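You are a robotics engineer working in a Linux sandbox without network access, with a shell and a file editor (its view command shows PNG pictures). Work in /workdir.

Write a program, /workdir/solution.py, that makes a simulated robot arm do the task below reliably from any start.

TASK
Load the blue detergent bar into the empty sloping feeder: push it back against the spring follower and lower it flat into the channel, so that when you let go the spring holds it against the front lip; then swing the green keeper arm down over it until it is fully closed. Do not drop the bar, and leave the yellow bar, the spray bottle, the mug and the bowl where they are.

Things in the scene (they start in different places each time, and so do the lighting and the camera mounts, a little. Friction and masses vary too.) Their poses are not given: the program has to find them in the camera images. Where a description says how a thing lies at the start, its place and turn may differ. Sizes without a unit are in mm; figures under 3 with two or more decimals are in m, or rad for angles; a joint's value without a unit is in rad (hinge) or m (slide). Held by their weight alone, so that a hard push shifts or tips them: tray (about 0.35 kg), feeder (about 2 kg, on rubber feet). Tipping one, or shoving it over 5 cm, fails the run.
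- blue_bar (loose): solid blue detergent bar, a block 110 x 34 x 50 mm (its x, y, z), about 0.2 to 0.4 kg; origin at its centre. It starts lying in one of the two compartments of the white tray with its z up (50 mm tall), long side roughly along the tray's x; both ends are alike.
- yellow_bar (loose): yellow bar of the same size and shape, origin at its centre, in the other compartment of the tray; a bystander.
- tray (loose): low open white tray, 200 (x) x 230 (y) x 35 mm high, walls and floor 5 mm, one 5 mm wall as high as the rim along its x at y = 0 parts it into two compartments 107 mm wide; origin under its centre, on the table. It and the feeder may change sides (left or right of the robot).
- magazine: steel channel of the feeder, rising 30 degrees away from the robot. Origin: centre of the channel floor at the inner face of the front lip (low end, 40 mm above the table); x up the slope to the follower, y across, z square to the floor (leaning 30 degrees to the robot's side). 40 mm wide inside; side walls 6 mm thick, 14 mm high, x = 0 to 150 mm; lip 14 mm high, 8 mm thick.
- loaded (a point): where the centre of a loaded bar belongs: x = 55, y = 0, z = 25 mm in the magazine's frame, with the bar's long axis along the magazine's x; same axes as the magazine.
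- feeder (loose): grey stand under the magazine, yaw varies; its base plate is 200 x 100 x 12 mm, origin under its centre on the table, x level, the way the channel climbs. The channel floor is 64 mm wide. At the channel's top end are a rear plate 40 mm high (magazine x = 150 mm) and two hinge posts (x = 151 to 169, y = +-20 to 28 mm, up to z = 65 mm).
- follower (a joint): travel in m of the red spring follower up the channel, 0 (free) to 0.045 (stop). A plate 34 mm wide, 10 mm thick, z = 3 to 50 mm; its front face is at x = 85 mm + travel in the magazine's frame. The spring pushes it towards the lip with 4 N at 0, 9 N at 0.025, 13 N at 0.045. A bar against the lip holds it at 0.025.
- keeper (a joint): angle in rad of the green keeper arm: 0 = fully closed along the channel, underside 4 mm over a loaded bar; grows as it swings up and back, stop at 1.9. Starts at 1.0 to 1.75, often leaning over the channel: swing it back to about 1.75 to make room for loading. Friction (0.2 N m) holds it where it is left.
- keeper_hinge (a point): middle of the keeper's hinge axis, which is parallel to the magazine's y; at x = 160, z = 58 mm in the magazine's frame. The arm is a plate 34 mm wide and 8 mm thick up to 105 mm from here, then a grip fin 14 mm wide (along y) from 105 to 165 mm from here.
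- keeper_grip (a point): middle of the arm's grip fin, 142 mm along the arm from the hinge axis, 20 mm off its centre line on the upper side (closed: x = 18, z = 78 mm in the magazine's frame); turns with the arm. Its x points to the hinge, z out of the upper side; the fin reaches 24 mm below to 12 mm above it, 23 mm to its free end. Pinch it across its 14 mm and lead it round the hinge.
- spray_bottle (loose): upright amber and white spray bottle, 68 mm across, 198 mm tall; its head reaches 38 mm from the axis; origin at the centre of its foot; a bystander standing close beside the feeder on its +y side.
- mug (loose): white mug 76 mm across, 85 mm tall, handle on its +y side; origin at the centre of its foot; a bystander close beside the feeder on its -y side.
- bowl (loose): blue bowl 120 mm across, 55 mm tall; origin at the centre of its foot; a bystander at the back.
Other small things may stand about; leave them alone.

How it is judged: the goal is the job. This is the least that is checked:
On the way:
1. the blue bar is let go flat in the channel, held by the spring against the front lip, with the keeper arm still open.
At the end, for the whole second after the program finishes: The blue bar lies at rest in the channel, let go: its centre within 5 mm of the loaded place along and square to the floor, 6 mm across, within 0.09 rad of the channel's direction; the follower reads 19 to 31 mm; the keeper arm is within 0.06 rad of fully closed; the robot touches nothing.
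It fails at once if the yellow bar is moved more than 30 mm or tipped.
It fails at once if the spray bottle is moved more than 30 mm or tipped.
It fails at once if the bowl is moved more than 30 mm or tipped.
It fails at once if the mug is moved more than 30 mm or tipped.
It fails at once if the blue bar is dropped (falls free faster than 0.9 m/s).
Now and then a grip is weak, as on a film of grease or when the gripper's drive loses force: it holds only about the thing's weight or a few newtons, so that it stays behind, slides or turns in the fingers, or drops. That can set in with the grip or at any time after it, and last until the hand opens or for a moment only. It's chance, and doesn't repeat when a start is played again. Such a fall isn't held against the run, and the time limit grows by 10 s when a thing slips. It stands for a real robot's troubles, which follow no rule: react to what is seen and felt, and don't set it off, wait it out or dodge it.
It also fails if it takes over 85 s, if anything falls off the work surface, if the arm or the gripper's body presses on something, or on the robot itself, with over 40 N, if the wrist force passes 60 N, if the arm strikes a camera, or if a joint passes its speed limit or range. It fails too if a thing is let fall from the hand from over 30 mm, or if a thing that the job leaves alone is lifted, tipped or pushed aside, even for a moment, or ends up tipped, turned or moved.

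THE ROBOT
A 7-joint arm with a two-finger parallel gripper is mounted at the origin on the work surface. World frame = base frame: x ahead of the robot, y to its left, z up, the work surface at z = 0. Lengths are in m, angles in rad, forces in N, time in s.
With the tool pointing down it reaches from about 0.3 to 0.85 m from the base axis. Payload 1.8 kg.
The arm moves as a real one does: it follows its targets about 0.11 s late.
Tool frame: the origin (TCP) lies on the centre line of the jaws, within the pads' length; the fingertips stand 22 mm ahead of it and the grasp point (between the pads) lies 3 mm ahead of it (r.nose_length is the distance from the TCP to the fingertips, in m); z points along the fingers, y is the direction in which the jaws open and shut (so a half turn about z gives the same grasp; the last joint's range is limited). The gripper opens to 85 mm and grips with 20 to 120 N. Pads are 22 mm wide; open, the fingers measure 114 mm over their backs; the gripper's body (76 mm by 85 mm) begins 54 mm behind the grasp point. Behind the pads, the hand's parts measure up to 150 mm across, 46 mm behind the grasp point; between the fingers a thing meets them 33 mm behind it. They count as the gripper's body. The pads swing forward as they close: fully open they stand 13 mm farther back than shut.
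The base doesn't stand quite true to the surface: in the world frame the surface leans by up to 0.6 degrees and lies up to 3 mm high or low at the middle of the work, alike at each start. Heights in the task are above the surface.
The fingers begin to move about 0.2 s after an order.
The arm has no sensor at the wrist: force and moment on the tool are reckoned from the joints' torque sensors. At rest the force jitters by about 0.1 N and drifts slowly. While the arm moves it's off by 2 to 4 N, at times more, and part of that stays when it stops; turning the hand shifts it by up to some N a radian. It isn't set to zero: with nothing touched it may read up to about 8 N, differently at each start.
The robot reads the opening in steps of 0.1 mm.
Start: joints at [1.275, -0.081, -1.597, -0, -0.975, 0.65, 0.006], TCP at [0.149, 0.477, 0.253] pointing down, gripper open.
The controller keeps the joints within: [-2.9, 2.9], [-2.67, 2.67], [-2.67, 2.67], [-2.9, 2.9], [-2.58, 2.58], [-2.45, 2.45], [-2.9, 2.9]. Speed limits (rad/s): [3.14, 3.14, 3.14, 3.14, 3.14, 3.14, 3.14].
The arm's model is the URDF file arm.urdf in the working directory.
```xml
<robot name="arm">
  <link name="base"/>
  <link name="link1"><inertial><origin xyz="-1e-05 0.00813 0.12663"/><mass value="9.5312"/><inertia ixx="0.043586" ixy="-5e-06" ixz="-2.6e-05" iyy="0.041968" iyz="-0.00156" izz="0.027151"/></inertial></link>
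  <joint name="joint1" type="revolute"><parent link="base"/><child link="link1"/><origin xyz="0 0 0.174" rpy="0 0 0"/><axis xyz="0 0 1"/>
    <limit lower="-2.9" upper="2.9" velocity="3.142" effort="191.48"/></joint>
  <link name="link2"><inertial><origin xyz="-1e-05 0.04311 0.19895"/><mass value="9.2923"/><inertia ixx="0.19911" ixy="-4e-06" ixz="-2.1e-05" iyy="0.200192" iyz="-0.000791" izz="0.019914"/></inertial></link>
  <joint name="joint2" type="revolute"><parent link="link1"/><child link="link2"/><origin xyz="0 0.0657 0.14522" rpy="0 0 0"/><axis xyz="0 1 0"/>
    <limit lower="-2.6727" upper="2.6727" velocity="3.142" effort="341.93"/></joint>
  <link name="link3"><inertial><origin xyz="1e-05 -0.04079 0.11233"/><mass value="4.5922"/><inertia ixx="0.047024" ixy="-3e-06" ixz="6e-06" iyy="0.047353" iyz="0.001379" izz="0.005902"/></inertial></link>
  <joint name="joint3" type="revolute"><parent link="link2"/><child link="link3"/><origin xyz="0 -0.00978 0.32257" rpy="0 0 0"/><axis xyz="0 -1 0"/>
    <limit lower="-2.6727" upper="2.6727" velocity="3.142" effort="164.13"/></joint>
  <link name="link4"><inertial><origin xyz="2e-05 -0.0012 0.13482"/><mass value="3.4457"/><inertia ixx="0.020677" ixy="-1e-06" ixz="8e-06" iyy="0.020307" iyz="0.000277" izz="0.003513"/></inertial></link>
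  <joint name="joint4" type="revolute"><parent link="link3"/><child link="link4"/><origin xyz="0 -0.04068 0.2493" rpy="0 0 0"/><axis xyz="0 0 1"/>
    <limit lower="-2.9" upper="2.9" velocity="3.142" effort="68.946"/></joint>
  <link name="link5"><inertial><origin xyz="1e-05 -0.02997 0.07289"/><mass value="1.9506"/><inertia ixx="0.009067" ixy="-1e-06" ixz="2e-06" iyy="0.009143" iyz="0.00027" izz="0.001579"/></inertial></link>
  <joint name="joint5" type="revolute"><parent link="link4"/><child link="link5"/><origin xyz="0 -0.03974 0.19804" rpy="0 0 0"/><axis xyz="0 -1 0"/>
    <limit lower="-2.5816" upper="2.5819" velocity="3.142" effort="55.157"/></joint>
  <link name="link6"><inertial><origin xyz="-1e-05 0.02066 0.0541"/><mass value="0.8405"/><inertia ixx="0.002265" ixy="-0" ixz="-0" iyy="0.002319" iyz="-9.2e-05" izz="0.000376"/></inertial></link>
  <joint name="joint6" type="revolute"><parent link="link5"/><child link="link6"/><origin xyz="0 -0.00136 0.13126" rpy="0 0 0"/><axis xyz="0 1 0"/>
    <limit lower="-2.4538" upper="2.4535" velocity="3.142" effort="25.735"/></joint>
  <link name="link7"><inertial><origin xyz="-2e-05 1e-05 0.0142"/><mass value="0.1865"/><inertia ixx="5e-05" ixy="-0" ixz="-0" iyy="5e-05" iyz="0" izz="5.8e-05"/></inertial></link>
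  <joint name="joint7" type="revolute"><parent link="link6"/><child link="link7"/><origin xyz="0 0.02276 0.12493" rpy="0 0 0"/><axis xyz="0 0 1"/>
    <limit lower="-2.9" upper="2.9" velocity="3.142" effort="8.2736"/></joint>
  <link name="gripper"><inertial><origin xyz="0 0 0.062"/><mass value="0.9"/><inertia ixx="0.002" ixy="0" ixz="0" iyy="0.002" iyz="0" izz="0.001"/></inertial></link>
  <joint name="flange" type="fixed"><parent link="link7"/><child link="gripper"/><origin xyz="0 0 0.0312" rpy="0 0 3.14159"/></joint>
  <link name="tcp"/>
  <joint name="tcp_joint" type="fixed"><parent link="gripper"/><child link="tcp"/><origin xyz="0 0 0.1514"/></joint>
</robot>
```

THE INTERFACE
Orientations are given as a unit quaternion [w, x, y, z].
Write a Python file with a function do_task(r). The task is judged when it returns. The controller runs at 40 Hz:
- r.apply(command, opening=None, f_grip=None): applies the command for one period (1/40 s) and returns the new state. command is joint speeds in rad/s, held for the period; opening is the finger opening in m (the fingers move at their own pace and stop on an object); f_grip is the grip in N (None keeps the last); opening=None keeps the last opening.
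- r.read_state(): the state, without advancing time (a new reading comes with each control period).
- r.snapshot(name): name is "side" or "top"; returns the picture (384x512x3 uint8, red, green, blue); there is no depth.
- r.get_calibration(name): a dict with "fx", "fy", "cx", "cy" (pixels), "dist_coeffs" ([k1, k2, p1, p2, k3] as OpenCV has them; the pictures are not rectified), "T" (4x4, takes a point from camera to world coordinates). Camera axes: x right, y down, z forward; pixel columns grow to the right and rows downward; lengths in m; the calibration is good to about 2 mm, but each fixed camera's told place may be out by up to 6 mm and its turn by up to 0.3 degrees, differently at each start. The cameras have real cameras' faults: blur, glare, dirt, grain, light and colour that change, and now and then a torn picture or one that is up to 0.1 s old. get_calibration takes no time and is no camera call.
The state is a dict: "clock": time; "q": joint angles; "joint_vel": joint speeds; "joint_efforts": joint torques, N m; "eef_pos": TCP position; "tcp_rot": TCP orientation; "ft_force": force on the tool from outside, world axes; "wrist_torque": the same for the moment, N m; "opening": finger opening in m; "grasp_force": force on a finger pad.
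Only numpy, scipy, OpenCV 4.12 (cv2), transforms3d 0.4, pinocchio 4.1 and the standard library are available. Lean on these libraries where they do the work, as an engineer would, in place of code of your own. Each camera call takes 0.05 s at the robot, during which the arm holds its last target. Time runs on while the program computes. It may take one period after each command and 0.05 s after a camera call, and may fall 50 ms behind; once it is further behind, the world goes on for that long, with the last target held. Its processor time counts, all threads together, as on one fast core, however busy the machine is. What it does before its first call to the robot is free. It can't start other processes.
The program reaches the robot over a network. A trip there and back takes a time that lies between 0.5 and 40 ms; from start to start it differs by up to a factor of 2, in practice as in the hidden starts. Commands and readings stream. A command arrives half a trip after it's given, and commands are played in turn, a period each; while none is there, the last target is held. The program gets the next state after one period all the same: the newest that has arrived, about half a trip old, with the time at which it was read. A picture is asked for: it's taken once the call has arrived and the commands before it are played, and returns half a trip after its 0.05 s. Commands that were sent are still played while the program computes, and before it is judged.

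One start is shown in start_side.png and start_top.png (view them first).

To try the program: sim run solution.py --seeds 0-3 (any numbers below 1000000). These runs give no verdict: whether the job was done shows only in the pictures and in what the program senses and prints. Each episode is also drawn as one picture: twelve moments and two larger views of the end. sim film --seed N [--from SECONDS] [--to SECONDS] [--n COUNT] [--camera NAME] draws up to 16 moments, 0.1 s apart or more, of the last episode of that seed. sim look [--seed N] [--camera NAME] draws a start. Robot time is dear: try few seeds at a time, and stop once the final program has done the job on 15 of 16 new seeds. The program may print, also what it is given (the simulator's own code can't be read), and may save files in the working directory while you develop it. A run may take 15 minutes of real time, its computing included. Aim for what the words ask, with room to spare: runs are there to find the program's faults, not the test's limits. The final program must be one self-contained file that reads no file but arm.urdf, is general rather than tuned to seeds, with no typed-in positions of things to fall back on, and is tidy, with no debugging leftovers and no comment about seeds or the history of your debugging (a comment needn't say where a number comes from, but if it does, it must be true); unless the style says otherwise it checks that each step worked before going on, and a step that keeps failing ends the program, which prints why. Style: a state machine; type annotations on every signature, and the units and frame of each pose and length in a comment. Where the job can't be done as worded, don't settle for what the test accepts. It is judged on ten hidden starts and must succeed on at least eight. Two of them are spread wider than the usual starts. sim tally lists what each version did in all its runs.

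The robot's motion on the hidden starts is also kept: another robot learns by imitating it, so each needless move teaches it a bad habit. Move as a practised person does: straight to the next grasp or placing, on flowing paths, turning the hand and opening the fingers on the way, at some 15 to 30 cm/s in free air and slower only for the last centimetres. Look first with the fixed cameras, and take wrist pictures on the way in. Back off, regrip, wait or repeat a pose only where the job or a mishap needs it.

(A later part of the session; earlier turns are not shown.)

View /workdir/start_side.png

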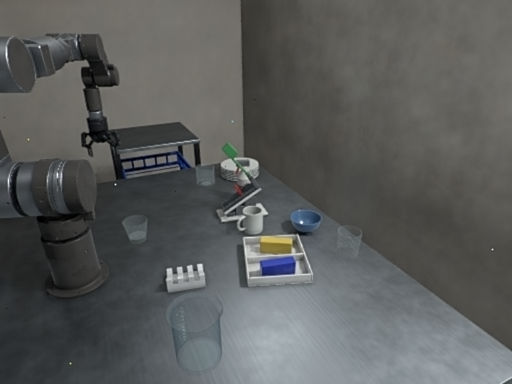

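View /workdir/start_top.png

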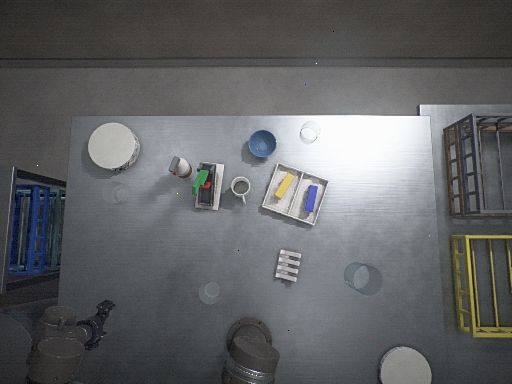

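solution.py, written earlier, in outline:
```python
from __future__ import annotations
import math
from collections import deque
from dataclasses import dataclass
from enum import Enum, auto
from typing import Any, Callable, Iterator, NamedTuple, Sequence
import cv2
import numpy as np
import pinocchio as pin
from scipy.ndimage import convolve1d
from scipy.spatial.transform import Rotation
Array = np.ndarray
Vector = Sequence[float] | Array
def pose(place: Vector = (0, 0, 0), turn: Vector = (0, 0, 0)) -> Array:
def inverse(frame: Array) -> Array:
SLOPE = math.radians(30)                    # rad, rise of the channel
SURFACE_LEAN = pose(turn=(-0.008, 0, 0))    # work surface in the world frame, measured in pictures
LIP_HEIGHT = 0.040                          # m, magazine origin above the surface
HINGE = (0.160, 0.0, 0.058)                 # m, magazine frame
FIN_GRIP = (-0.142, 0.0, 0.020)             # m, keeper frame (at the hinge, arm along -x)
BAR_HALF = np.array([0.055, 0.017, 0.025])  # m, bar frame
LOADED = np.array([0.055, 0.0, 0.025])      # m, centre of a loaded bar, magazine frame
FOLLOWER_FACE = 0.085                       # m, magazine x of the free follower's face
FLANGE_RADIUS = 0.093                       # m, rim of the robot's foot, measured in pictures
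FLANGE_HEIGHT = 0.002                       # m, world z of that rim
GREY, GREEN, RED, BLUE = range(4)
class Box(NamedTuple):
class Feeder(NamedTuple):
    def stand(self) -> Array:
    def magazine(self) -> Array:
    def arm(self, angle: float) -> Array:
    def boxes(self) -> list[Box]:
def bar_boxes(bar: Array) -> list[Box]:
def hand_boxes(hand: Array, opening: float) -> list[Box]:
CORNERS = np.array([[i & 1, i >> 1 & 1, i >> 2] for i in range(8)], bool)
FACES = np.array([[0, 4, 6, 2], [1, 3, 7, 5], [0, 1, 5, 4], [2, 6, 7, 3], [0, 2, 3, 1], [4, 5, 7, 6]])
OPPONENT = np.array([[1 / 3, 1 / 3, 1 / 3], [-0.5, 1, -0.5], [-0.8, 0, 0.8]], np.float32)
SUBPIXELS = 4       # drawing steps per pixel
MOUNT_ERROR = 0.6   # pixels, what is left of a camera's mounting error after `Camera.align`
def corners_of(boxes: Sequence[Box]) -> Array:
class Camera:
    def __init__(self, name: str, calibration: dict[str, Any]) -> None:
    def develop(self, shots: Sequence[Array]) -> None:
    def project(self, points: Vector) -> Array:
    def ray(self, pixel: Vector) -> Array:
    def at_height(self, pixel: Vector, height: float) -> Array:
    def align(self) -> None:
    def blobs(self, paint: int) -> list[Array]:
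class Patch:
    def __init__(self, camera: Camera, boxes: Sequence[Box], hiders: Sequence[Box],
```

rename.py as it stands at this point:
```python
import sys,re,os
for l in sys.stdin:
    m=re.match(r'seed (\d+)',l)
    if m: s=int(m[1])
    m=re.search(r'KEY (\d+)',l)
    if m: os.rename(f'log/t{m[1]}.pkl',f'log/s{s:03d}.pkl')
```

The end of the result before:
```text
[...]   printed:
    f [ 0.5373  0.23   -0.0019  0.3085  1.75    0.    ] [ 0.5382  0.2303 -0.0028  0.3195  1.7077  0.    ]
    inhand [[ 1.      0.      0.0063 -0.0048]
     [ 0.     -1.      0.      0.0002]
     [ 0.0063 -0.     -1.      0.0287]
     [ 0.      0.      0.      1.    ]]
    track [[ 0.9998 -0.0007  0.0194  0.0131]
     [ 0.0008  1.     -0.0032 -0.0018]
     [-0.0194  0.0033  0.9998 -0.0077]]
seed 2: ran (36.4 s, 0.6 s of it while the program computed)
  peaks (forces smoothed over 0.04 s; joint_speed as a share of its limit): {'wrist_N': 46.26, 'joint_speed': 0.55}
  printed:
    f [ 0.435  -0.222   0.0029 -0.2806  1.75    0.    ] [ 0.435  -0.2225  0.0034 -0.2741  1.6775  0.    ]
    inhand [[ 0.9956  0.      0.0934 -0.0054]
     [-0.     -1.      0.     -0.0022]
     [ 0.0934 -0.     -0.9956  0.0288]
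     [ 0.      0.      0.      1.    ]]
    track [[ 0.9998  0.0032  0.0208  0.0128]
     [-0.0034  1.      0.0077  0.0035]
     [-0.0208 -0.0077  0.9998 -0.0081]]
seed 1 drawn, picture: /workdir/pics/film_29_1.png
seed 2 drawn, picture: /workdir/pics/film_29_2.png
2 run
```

```bash
cd /workdir; cat > plot.py <<'E'
import pickle,sys
from solution import *
s=int(sys.argv[1]); L=pickle.load(open(f'log/s{s:03d}.pkl','rb')); S=L['S']
t=np.array([x['clock'] for x in S]); t0=float(sys.argv[2]) if len(sys.argv)>2 else 0; t1=float(sys.argv[3]) if len(sys.argv)>3 else t[-1]
f=[m for m in L['M'] if m[1] in('survey','/')][0][2]; M=Feeder(*f).magazine(); R=M[:3,:3]
F=np.array([x['ft_force'] for x in S])@R; W=np.array([x['wrist_torque'] for x in S])@R
P=(np.array([x['eef_pos'] for x in S])-M[:3,3])@R*1000
q=np.array([x['q'] for x in S]); qc=np.cumsum([c[0] for c in L['C']],0)*.025; lag=np.r_[np.zeros((5,7)),qc[:-5]]
E=(q-lag-np.array([1.275,-0.081,-1.597,0,-0.975,0.65,0.006]))*1000
rows=[('F mag',F),('W mag',W),('P mag',P),('open/grip',np.array([[x['opening']*1000,x['grasp_force']] for x in S])),('qerr',E)]
H,Wd=270,1900; im=np.full((H*len(rows),Wd,3),255,np.uint8); col=[(0,0,255),(0,160,0),(255,0,0),(0,160,200),(200,0,200),(200,160,0),(0,0,0)]
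k=(t>=t0)&(t<=t1); X=lambda a:(60+(a-t0)/(t1-t0)*(Wd-70))
for i,(n,A) in enumerate(rows):
    lo,hi=A[k].min(),A[k].max()+1e-9; Y=lambda a:(i+1)*H-8-(a-lo)/(hi-lo)*(H-16)
    st=10**np.floor(np.log10((hi-lo)/3)); st*=2 if (hi-lo)/st>14 else 1
    for v in np.arange(np.ceil(lo/st)*st,hi,st): cv2.line(im,(50,int(Y(v))),(Wd,int(Y(v))),(225,)*3); cv2.putText(im,f'{v:.4g}',(2,int(Y(v))+4),0,.4,(0,0,0))
    for j in range(A.shape[1]): cv2.polylines(im,[np.c_[X(t[k]),Y(A[k,j])].astype(np.int32)],False,col[j],1,cv2.LINE_AA)
    cv2.putText(im,n,(70,i*H+30),0,.6,(0,0,0)); cv2.line(im,(0,i*H),(Wd,i*H),(0,0,0))
for j,m in enumerate(L['M']):
    if m[1]=='/': continue
    x=int(X(t[min(m[0],len(t)-1)])); cv2.line(im,(x,0),(x,9999),(170,)*3); cv2.putText(im,m[1],(x,12+12*(j//2%3)),0,.45,(0,0,0))
for v in np.arange(np.ceil(t0),t1): cv2.putText(im,f'{v:.0f}',(int(X(v)),H*len(rows)-3),0,.4,(0,0,0))
cv2.imwrite('/tmp/p.png',im)
E
python plot.py 1
```

View /tmp/p.png

View /workdir/pics/film_29_2.png

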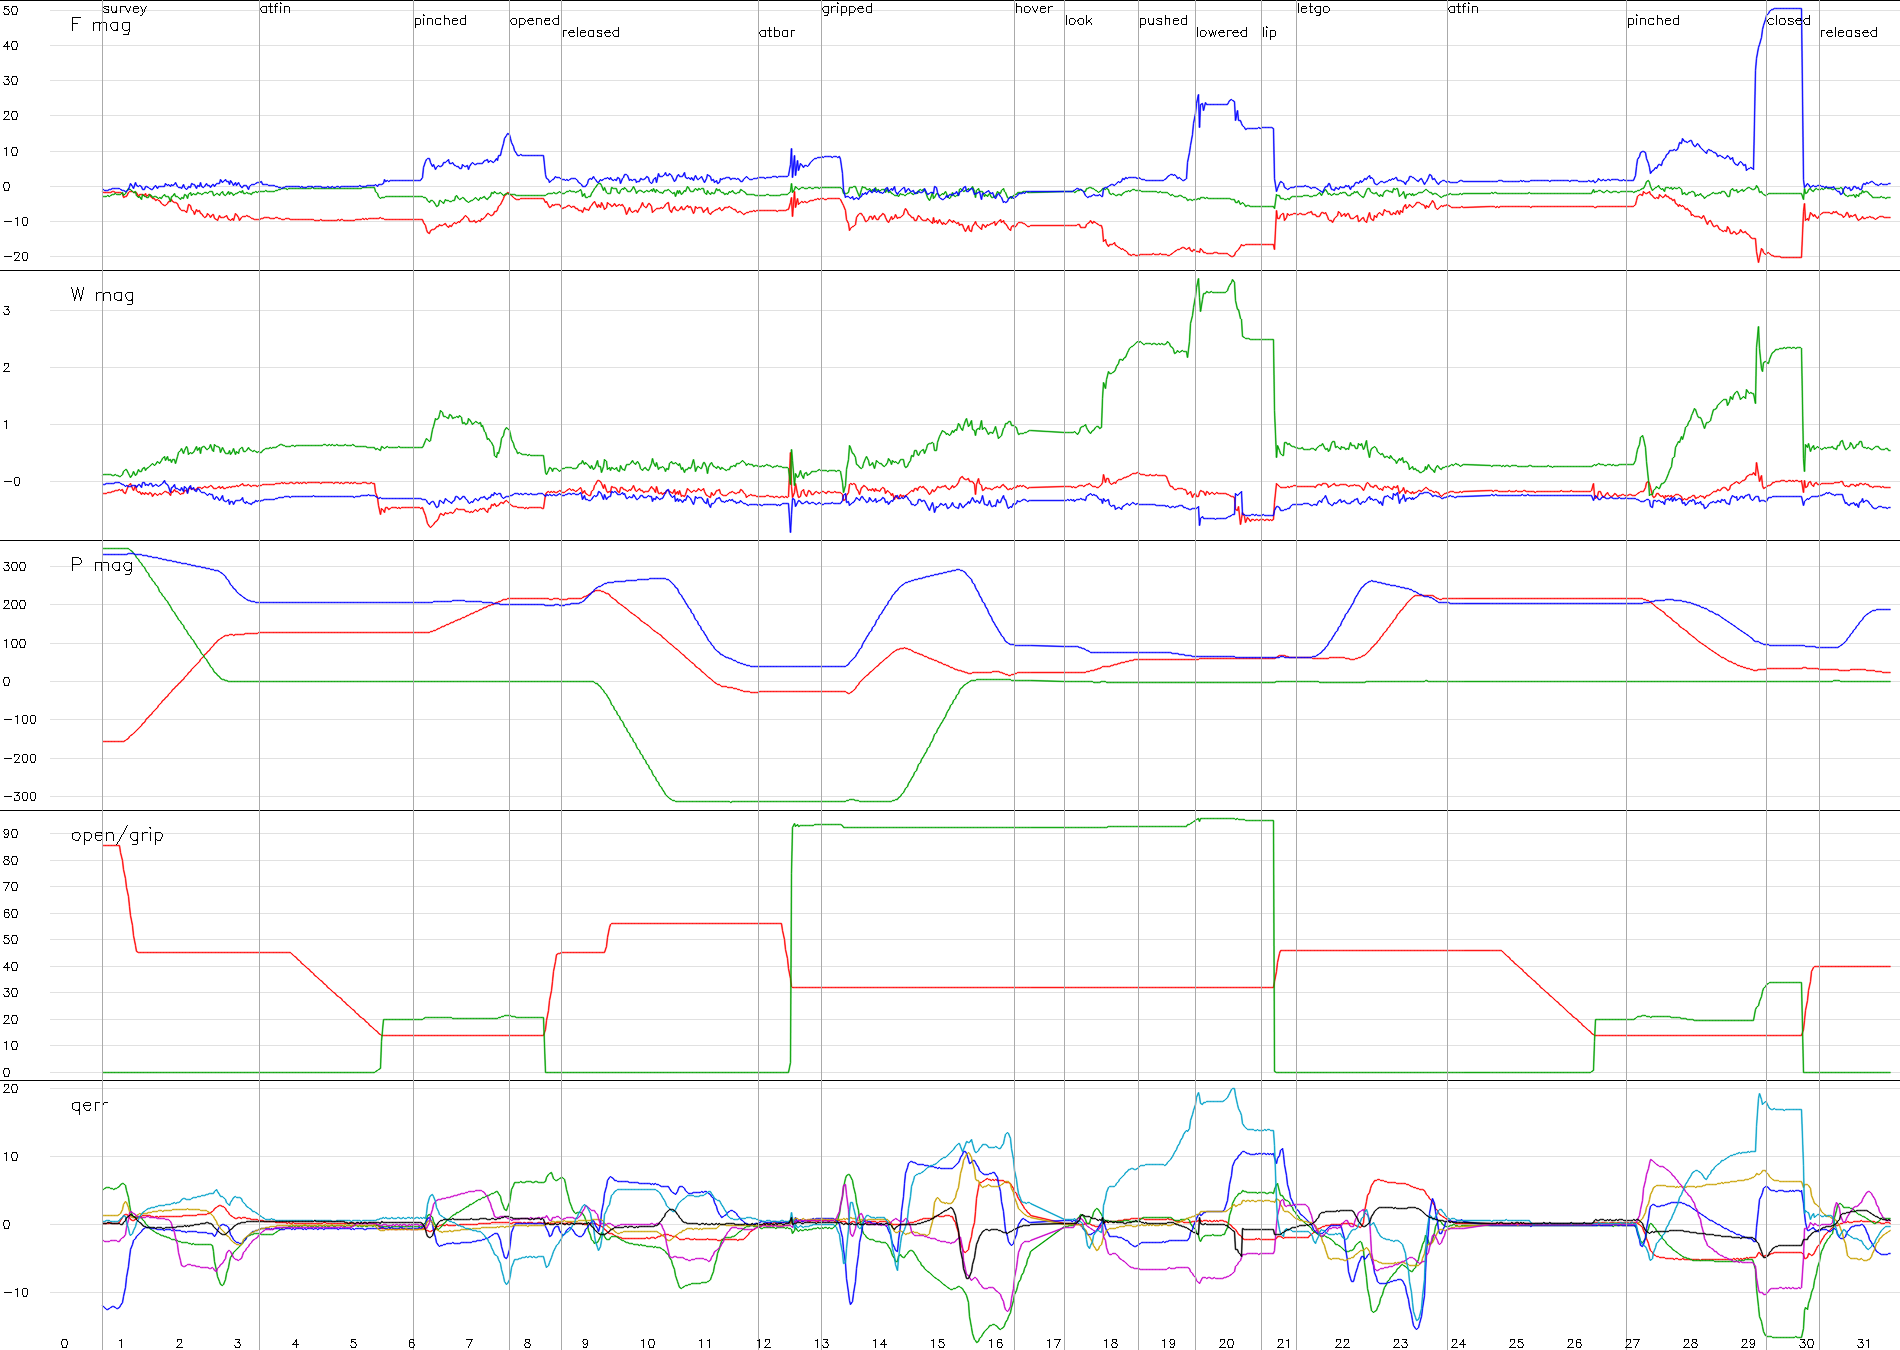

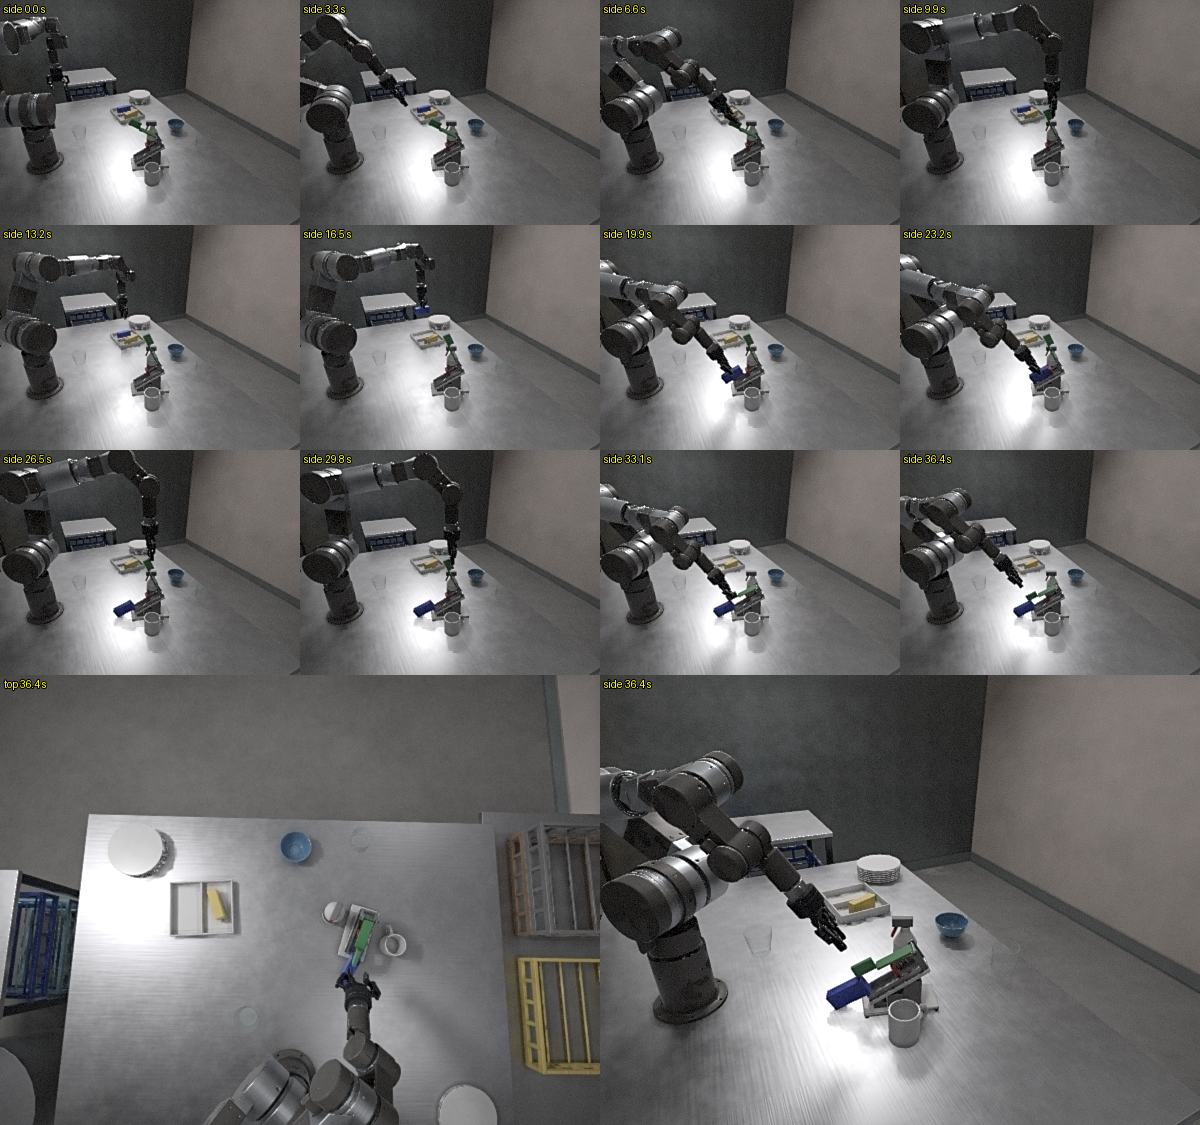

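```bash
cd /workdir; cat > t6.py <<'E'
import pickle,sys
from solution import *
np.set_printoptions(suppress=True,precision=1,linewidth=200)
class R:
    def read_state(s): return dict(q=np.zeros(7),ft_force=np.zeros(3))
A=Arm(R())
for s in(1,2):
    L=pickle.load(open(f'log/s{s:03d}.pkl','rb')); S=L['S']; q=np.array([x['q'] for x in S]); qc=np.cumsum([c[0] for c in L['C']],0)*.025+[1.275,-0.081,-1.597,0,-0.975,0.65,0.006]
    n=np.arange(len(q)); mk={m[1]:m[0] for m in L['M']}; k=slice(mk['gripped']-110,mk['hover'])
    for lag in(3.5,4,4.5,5,5.5,6,6.5,7): print(lag,1000*(q-np.transpose([np.interp(n-lag,n,c) for c in qc.T]))[k].std(0))
    M=Feeder(*L['M'][0][2]).magazine(); lag=np.transpose([np.interp(n-5.5,n,c) for c in qc.T])
    for i in range(mk['hover']-20,mk['letgo']+10,6):
        a,b=A.forward(q[i]),A.forward(lag[i]); print(i-mk['hover'],(a-b)[:3,3]@M[:3,:3]*1000,pin.log3(a[:3,:3]@b[:3,:3].T)@M[:3,:3]*1000,S[i]['ft_force']@M[:3,:3])
    print(np.round(q.min(0),2).tolist(),np.round(q.max(0),2).tolist(), np.abs(A.forward(q[300])[:3,3]-S[300]['eef_pos'])*1000)
    for m in L['M']: print(m[1],np.round(q[min(m[0],len(q)-1)],2).tolist())
E
python t6.py
```

```text
3.5 [10.  17.2 15.2  5.5  9.7 12.6  7. ]
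4 [ 7.  12.6 11.4  4.5  7.6  9.7  4.9]
4.5 [4.1 8.4 7.8 3.5 5.5 7.  2.8]
5 [2.4 5.5 4.5 2.8 3.6 4.8 1.6]
5.5 [3.9 6.2 3.  2.3 2.3 3.8 2.6]
6 [6.7 9.8 5.3 2.5 2.7 5.  4.7]
6.5 [ 9.8 14.2  8.8  3.   4.4  7.3  6.9]
7 [12.9 18.9 12.5  3.9  6.4 10.   9.2]
-20 [1.8 4.3 5.3] [ 6.9 -0.6  1. ] [-11.7  -2.4  -1.6]
-14 [2.8 4.4 5. ] [ 6.2 -0.7  0.6] [-10.   -2.9  -3. ]
-8 [-1.5  3.7  4. ] [4.2 7.  0.8] [-9.7 -0.6 -4.5]
-2 [-5.7  2.7  3.1] [ 2.2 13.2  1.2] [-11.3  -3.4  -3. ]
4 [1.  2.1 3.3] [ 2.6 -1.   1. ] [-10.3  -1.7  -2.1]
10 [0.1 0.8 1.9] [0.9 0.9 0.1] [-11.3  -1.6  -1.4]
16 [0.1 0.  0.2] [-0.1  0.4 -0.2] [-11.1  -1.5  -1.5]
22 [-0.1  0.  -0.8] [-0.1  0.9 -0.5] [-10.7  -1.2  -0.9]
28 [ 0.2 -0.3 -1.4] [-0.6 -0.6  0.2] [-10.6  -0.5  -3.1]
34 [-0.9 -1.4 -1.2] [-3.1  2.6  2.2] [-10.4  -1.1  -2.7]
40 [-2.  -0.8 -0.3] [-2.4  6.7  0.8] [-15.2  -1.   -0.3]
46 [-4.3 -0.9 -0.7] [-2.8 11.5  0.6] [-15.9  -2.3   0.2]
52 [-5.6 -0.9 -0.9] [-3.1 14.6  0.7] [-17.7  -2.    2.2]
58 [-7.1 -1.  -1.2] [-3.5 17.4  0.8] [-19.5  -1.1   2.4]
64 [-7.9 -1.  -1.3] [-3.5 18.2  0.7] [-19.4  -1.3   2.2]
70 [-7.9 -1.1 -1.3] [-3.7 18.5  0.8] [-19.2  -1.5   1.7]
76 [-8.  -1.1 -1.3] [-3.7 18.6  0.8] [-19.2  -1.6   1.8]
82 [-7.9 -1.  -1.3] [-3.6 18.5  0.8] [-19.3  -1.8   2.3]
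88 [-8.  -1.2 -1.4] [-3.9 19.5  0.5] [-18.4  -2.8   3.3]
94 [-8.9 -1.4 -1.4] [-4.2 22.2  0.4] [-17.4  -3.3   1.7]
100 [-8.5 -1.3 -0.5] [-4.4 23.4  0.5] [-18.4  -4.   14.6]
106 [-6.9 -1.   1.1] [-3.9 22.  -1.4] [-17.6  -3.1  23.4]
112 [-6.8 -1.   1.2] [-3.9 22.1 -1.3] [-18.9  -3.5  23.1]
118 [-6.8 -1.1  1.2] [-3.9 22.1 -1.4] [-18.9  -3.5  23.2]
124 [-6.3 -1.   1.2] [-3.9 22.  -1.6] [-19.1  -3.4  23.4]
130 [-3.4 -1.1  1.1] [-3.7 19.4  0.5] [-18.8  -4.5  18.7]
136 [-0.6 -1.1  1.1] [-2.4 13.1 -4.3] [-16.7  -5.2  16.6]
142 [-0.5 -1.1  1.1] [-2.2 12.6 -4.4] [-16.5  -5.6  16.5]
148 [-0.5 -1.1  1.1] [-2.2 12.6 -4.3] [-16.5  -5.7  16.6]
154 [-0.4 -1.1  1.1] [-2.3 12.6 -4.3] [-16.5  -5.7  16.6]
160 [6.6 0.9 1. ] [ 2.9 -7.8 -3.1] [-9.1 -2.7  0.9]
166 [4.3 0.1 0.3] [ 1.4 -5.7 -2.5] [-7.7 -3.5 -1. ]
172 [ 2.6 -0.4  0.1] [ 0.6 -4.5 -2.1] [-7.9 -2.8 -0.1]
178 [ 2.2 -0.6  0.2] [ 0.3 -4.4 -1.9] [-7.9 -2.5  0.2]
[-0.13, -0.74, -2.19, -0.16, -1.03, 0.02, -0.21] [1.28, 0.39, -0.92, 0.04, -0.64, 1.0, 0.28] [0.1 0.  3. ]
survey [1.28, -0.08, -1.61, 0.0, -0.98, 0.65, 0.01]
atfin [0.49, -0.4, -1.96, -0.13, -0.8, 0.17, 0.22]
pinched [0.49, -0.39, -1.96, -0.13, -0.8, 0.17, 0.22]
opened [0.41, 0.38, -1.0, -0.01, -0.81, 0.92, 0.1]
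released [0.41, 0.39, -1.0, -0.01, -0.81, 0.93, 0.1]
atbar [-0.13, 0.32, -1.57, -0.0, -0.73, 0.49, -0.21]
gripped [-0.13, 0.32, -1.57, -0.0, -0.73, 0.49, -0.21]
hover [0.5, -0.32, -2.17, -0.14, -0.72, 0.05, 0.26]
look [0.49, -0.31, -2.17, -0.15, -0.71, 0.05, 0.26]
pushed [0.47, -0.17, -2.04, -0.13, -0.67, 0.1, 0.23]
lowered [0.47, -0.14, -2.03, -0.13, -0.66, 0.1, 0.23]
lip [0.47, -0.14, -2.04, -0.13, -0.65, 0.09, 0.23]
letgo [0.47, -0.14, -2.04, -0.13, -0.64, 0.08, 0.23]
atfin [0.41, 0.38, -1.0, -0.01, -0.8, 0.94, 0.1]
pinched [0.41, 0.38, -1.0, -0.01, -0.8, 0.94, 0.1]
closed [0.49, -0.32, -2.17, -0.15, -0.7, 0.04, 0.27]
released [0.49, -0.31, -2.17, -0.16, -0.69, 0.02, 0.27]
3.5 [16.6 17.5 15.9  8.3 10.4 11.2 12.7]
4 [11.5 13.  12.1  6.4  7.8  8.7  8.7]
4.5 [6.4 9.1 8.2 4.6 5.3 6.3 4.9]
5 [2.5 7.3 4.8 3.4 3.  4.4 2.6]
5.5 [5.1 8.9 3.3 3.4 2.2 3.7 4.8]
6 [10.1 12.7  5.6  4.6  3.8  4.9  8.7]
6.5 [15.3 17.3  9.3  6.4  6.2  7.  12.7]
7 [20.5 22.2 13.2  8.4  8.8  9.4 16.8]
-20 [ 5.1 -0.5  6.5] [ -3.5 -12.5  -0. ] [-5.6 -3.  -3.6]
-14 [ 6.1 -0.7  6.1] [ -1.9 -12.1  -0.4] [-5.8 -3.7 -5.2]
-8 [ 5.  -0.5  6.6] [ 0.1 -8.  -1.8] [-6.9 -2.4 -4.7]
-2 [ 3.8 -0.8  7.4] [-0.1 -4.9 -2. ] [-6.2 -3.6 -4.7]
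4 [ 4.5 -1.   5.2] [-1.4 -7.6 -1.3] [-5.9 -3.  -4.5]
10 [ 1.9 -0.2  2.5] [-0.2 -3.1 -0.5] [-5.5 -2.5 -5.3]
16 [-0.2  0.3  0. ] [0.5 0.6 0.1] [-6.3 -3.  -5.4]
22 [ 0.5 -0.1 -1. ] [-1.4 -3.5  5.6] [-6.4 -2.8 -4.1]
28 [-2.6  2.2 -2.8] [3.4 4.8 3.8] [-6.2 -1.3 -5.2]
34 [-2.2  1.4 -1.1] [1.2 5.5 1.3] [-5.5 -1.5 -3.8]
40 [-2.7  0.4 -1.6] [ 1.4  3.4 -3.5] [-8.9 -3.5 -3.9]
46 [-4.5  0.9 -1.7] [ 3.8  9.6 -3.6] [-11.9  -4.3  -4.2]
52 [-5.3  1.  -1.9] [ 4.2 11.6 -3.6] [-12.7  -5.2  -1.9]
58 [-7.4  1.8 -2.4] [ 6.3 15.9 -3.4] [-14.2  -5.4  -2.8]
64 [-8.2  1.9 -2.5] [ 6.6 16.8 -3.1] [-13.7  -5.9  -2.7]
70 [-8.3  2.  -2.6] [ 6.8 17.2 -3.5] [-13.8  -5.8  -2.6]
76 [-8.3  1.9 -2.6] [ 6.7 17.1 -3.5] [-13.7  -5.7  -2.6]
82 [-8.3  1.9 -2.6] [ 6.7 17.2 -3.2] [-13.9  -5.8  -2.4]
88 [-8.1  2.3 -2.3] [ 7.4 18.1 -2.9] [-13.2  -4.5   4.4]
94 [-6.2  1.7 -0.9] [ 6.8 16.3 -4.4] [-10.2  -2.2  11.3]
100 [-5.6  1.5 -0.2] [ 5.9 15.8 -1.9] [-11.6  -1.6  15.4]
106 [-5.6  1.5 -0.2] [ 5.9 15.9 -1.8] [-11.6  -1.7  15. ]
112 [-5.5  1.4 -0.2] [ 5.9 15.9 -1.5] [-11.6  -1.7  15. ]
118 [-3.3  1.6 -0.1] [ 5.7 14.8  0.2] [-12.6  -3.    9.3]
124 [-0.5  1.7  0. ] [4.5 9.4 1.6] [-10.2  -3.2   6.7]
130 [0.2 1.8 0.1] [4.4 8.  2.1] [-9.8 -2.7  6.1]
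136 [0.2 1.7 0.1] [4.3 8.  2.1] [-9.8 -2.8  6.2]
142 [0.2 1.7 0.1] [4.3 8.  2.1] [-9.8 -2.8  6.3]
148 [ 2.2  0.8 -0.2] [0.9 0.9 3.8] [-3.5 -3.2 -3.4]
154 [ 4.6 -0.3  0.8] [-2.  -5.9  3. ] [-3.9 -2.4 -3. ]
160 [ 3.1 -0.6  0.4] [-2.3 -5.3  1.3] [-3.6 -3.4 -2.9]
166 [ 1.5 -0.4  0.2] [-1.4 -3.   0.3] [-3.6 -3.1 -2.7]
[-0.79, -1.13, -2.45, -0.2, -1.36, -0.01, -0.53] [1.28, 0.63, -0.92, 0.29, -0.63, 0.96, 0.52] [0.6 0.2 2.9]
survey [1.28, -0.08, -1.61, 0.0, -0.98, 0.65, 0.01]
atfin [-0.63, -0.74, -2.15, 0.21, -0.98, 0.16, -0.38]
pinched [-0.63, -0.73, -2.15, 0.21, -0.98, 0.16, -0.38]
opened [-0.43, 0.09, -1.3, -0.01, -0.94, 0.79, -0.15]
released [-0.43, 0.1, -1.3, -0.01, -0.94, 0.79, -0.15]
atbar [0.6, 0.63, -1.2, -0.0, -0.64, 0.66, 0.51]
gripped [0.6, 0.63, -1.2, -0.0, -0.63, 0.66, 0.51]
hover [-0.65, -0.71, -2.39, 0.22, -0.9, 0.05, -0.45]
look [-0.64, -0.69, -2.4, 0.21, -0.89, 0.04, -0.45]
pushed [-0.63, -0.6, -2.36, 0.27, -0.8, 0.02, -0.48]
lowered [-0.63, -0.58, -2.36, 0.27, -0.79, 0.02, -0.48]
lip [-0.63, -0.58, -2.37, 0.27, -0.78, 0.01, -0.49]
letgo [-0.63, -0.59, -2.37, 0.28, -0.78, 0.0, -0.5]
atfin [-0.43, 0.09, -1.3, -0.01, -0.94, 0.8, -0.15]
pinched [-0.43, 0.09, -1.3, -0.01, -0.94, 0.8, -0.15]
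closed [-0.64, -0.68, -2.38, 0.23, -0.89, 0.02, -0.46]
released [-0.64, -0.68, -2.39, 0.23, -0.89, 0.01, -0.47]
```

```bash
cd /workdir; cat > t7.py <<'E'
import pickle
from p1 import *
T=[]
rgb=lambda c:c.picture@np.linalg.inv(OPPONENT).T
for s in range(24):
    d=pickle.load(open(f'data/s{s:03d}.pkl','rb')); cams=[Camera(n,d['cal'][n]) for n in('top','side')]
    for c in cams: c.develop(d['im'][c.name][:3]); c.align()
    px,pl=sighting(cams,BLUE); P=np.array([cams[0].at_height(p,.05) for p in px]); c=P.mean(0); ax=np.linalg.svd(P-c,full_matrices=False)[2][0]; c[2]=.03-.008*c[1]
    b=fit_bar(cams[:1],pose(c,(0,0,math.atan(ax[1]/ax[0]))),(1,1,0,0,0,1))
    X,Y=np.meshgrid(np.arange(.07,-.07,-.000667),np.arange(.08,-.08,-.000667),indexing='ij')
    P=np.stack([X,Y,0*X+.005,0*X+1],-1)@b.T
    a=cv2.remap(rgb(cams[0]).astype('f'),cams[0].project(P[...,:3]).reshape(*X.shape,2).astype('f'),None,cv2.INTER_CUBIC); a=np.ascontiguousarray((255*np.clip(a/a.max(),0,1)**1.3).astype('uint8')[...,::-1])
    for y in(-40,40): cv2.line(a,(120+int(y*1.5),88),(120+int(y*1.5),122),(0,0,255),1)
    T.append(a)
A=np.vstack([np.hstack(T[i:i+8]) for i in(0,8,16)])
R=[]
for s in(1,2):
    L=pickle.load(open(f'log/s{s:03d}.pkl','rb')); f=Feeder(*L['M'][0][2]); row=[]
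    for i in(6,7,12,13,18,19):
        k,n,im=L['I'][i]; c=Camera(n,L['cal'][n]); u,v=c.project((f.magazine()@[.05,0,.07,1])[:3])[0].astype(int)
        row.append(cv2.resize(im[v-53:v+53,u-53:u+53,::-1],(320,320),interpolation=cv2.INTER_CUBIC))
    R.append(np.hstack(row))
cv2.imwrite('/tmp/a.png',np.vstack([A[:,:1920]]+R))
E
python t7.py
```

View /tmp/a.png

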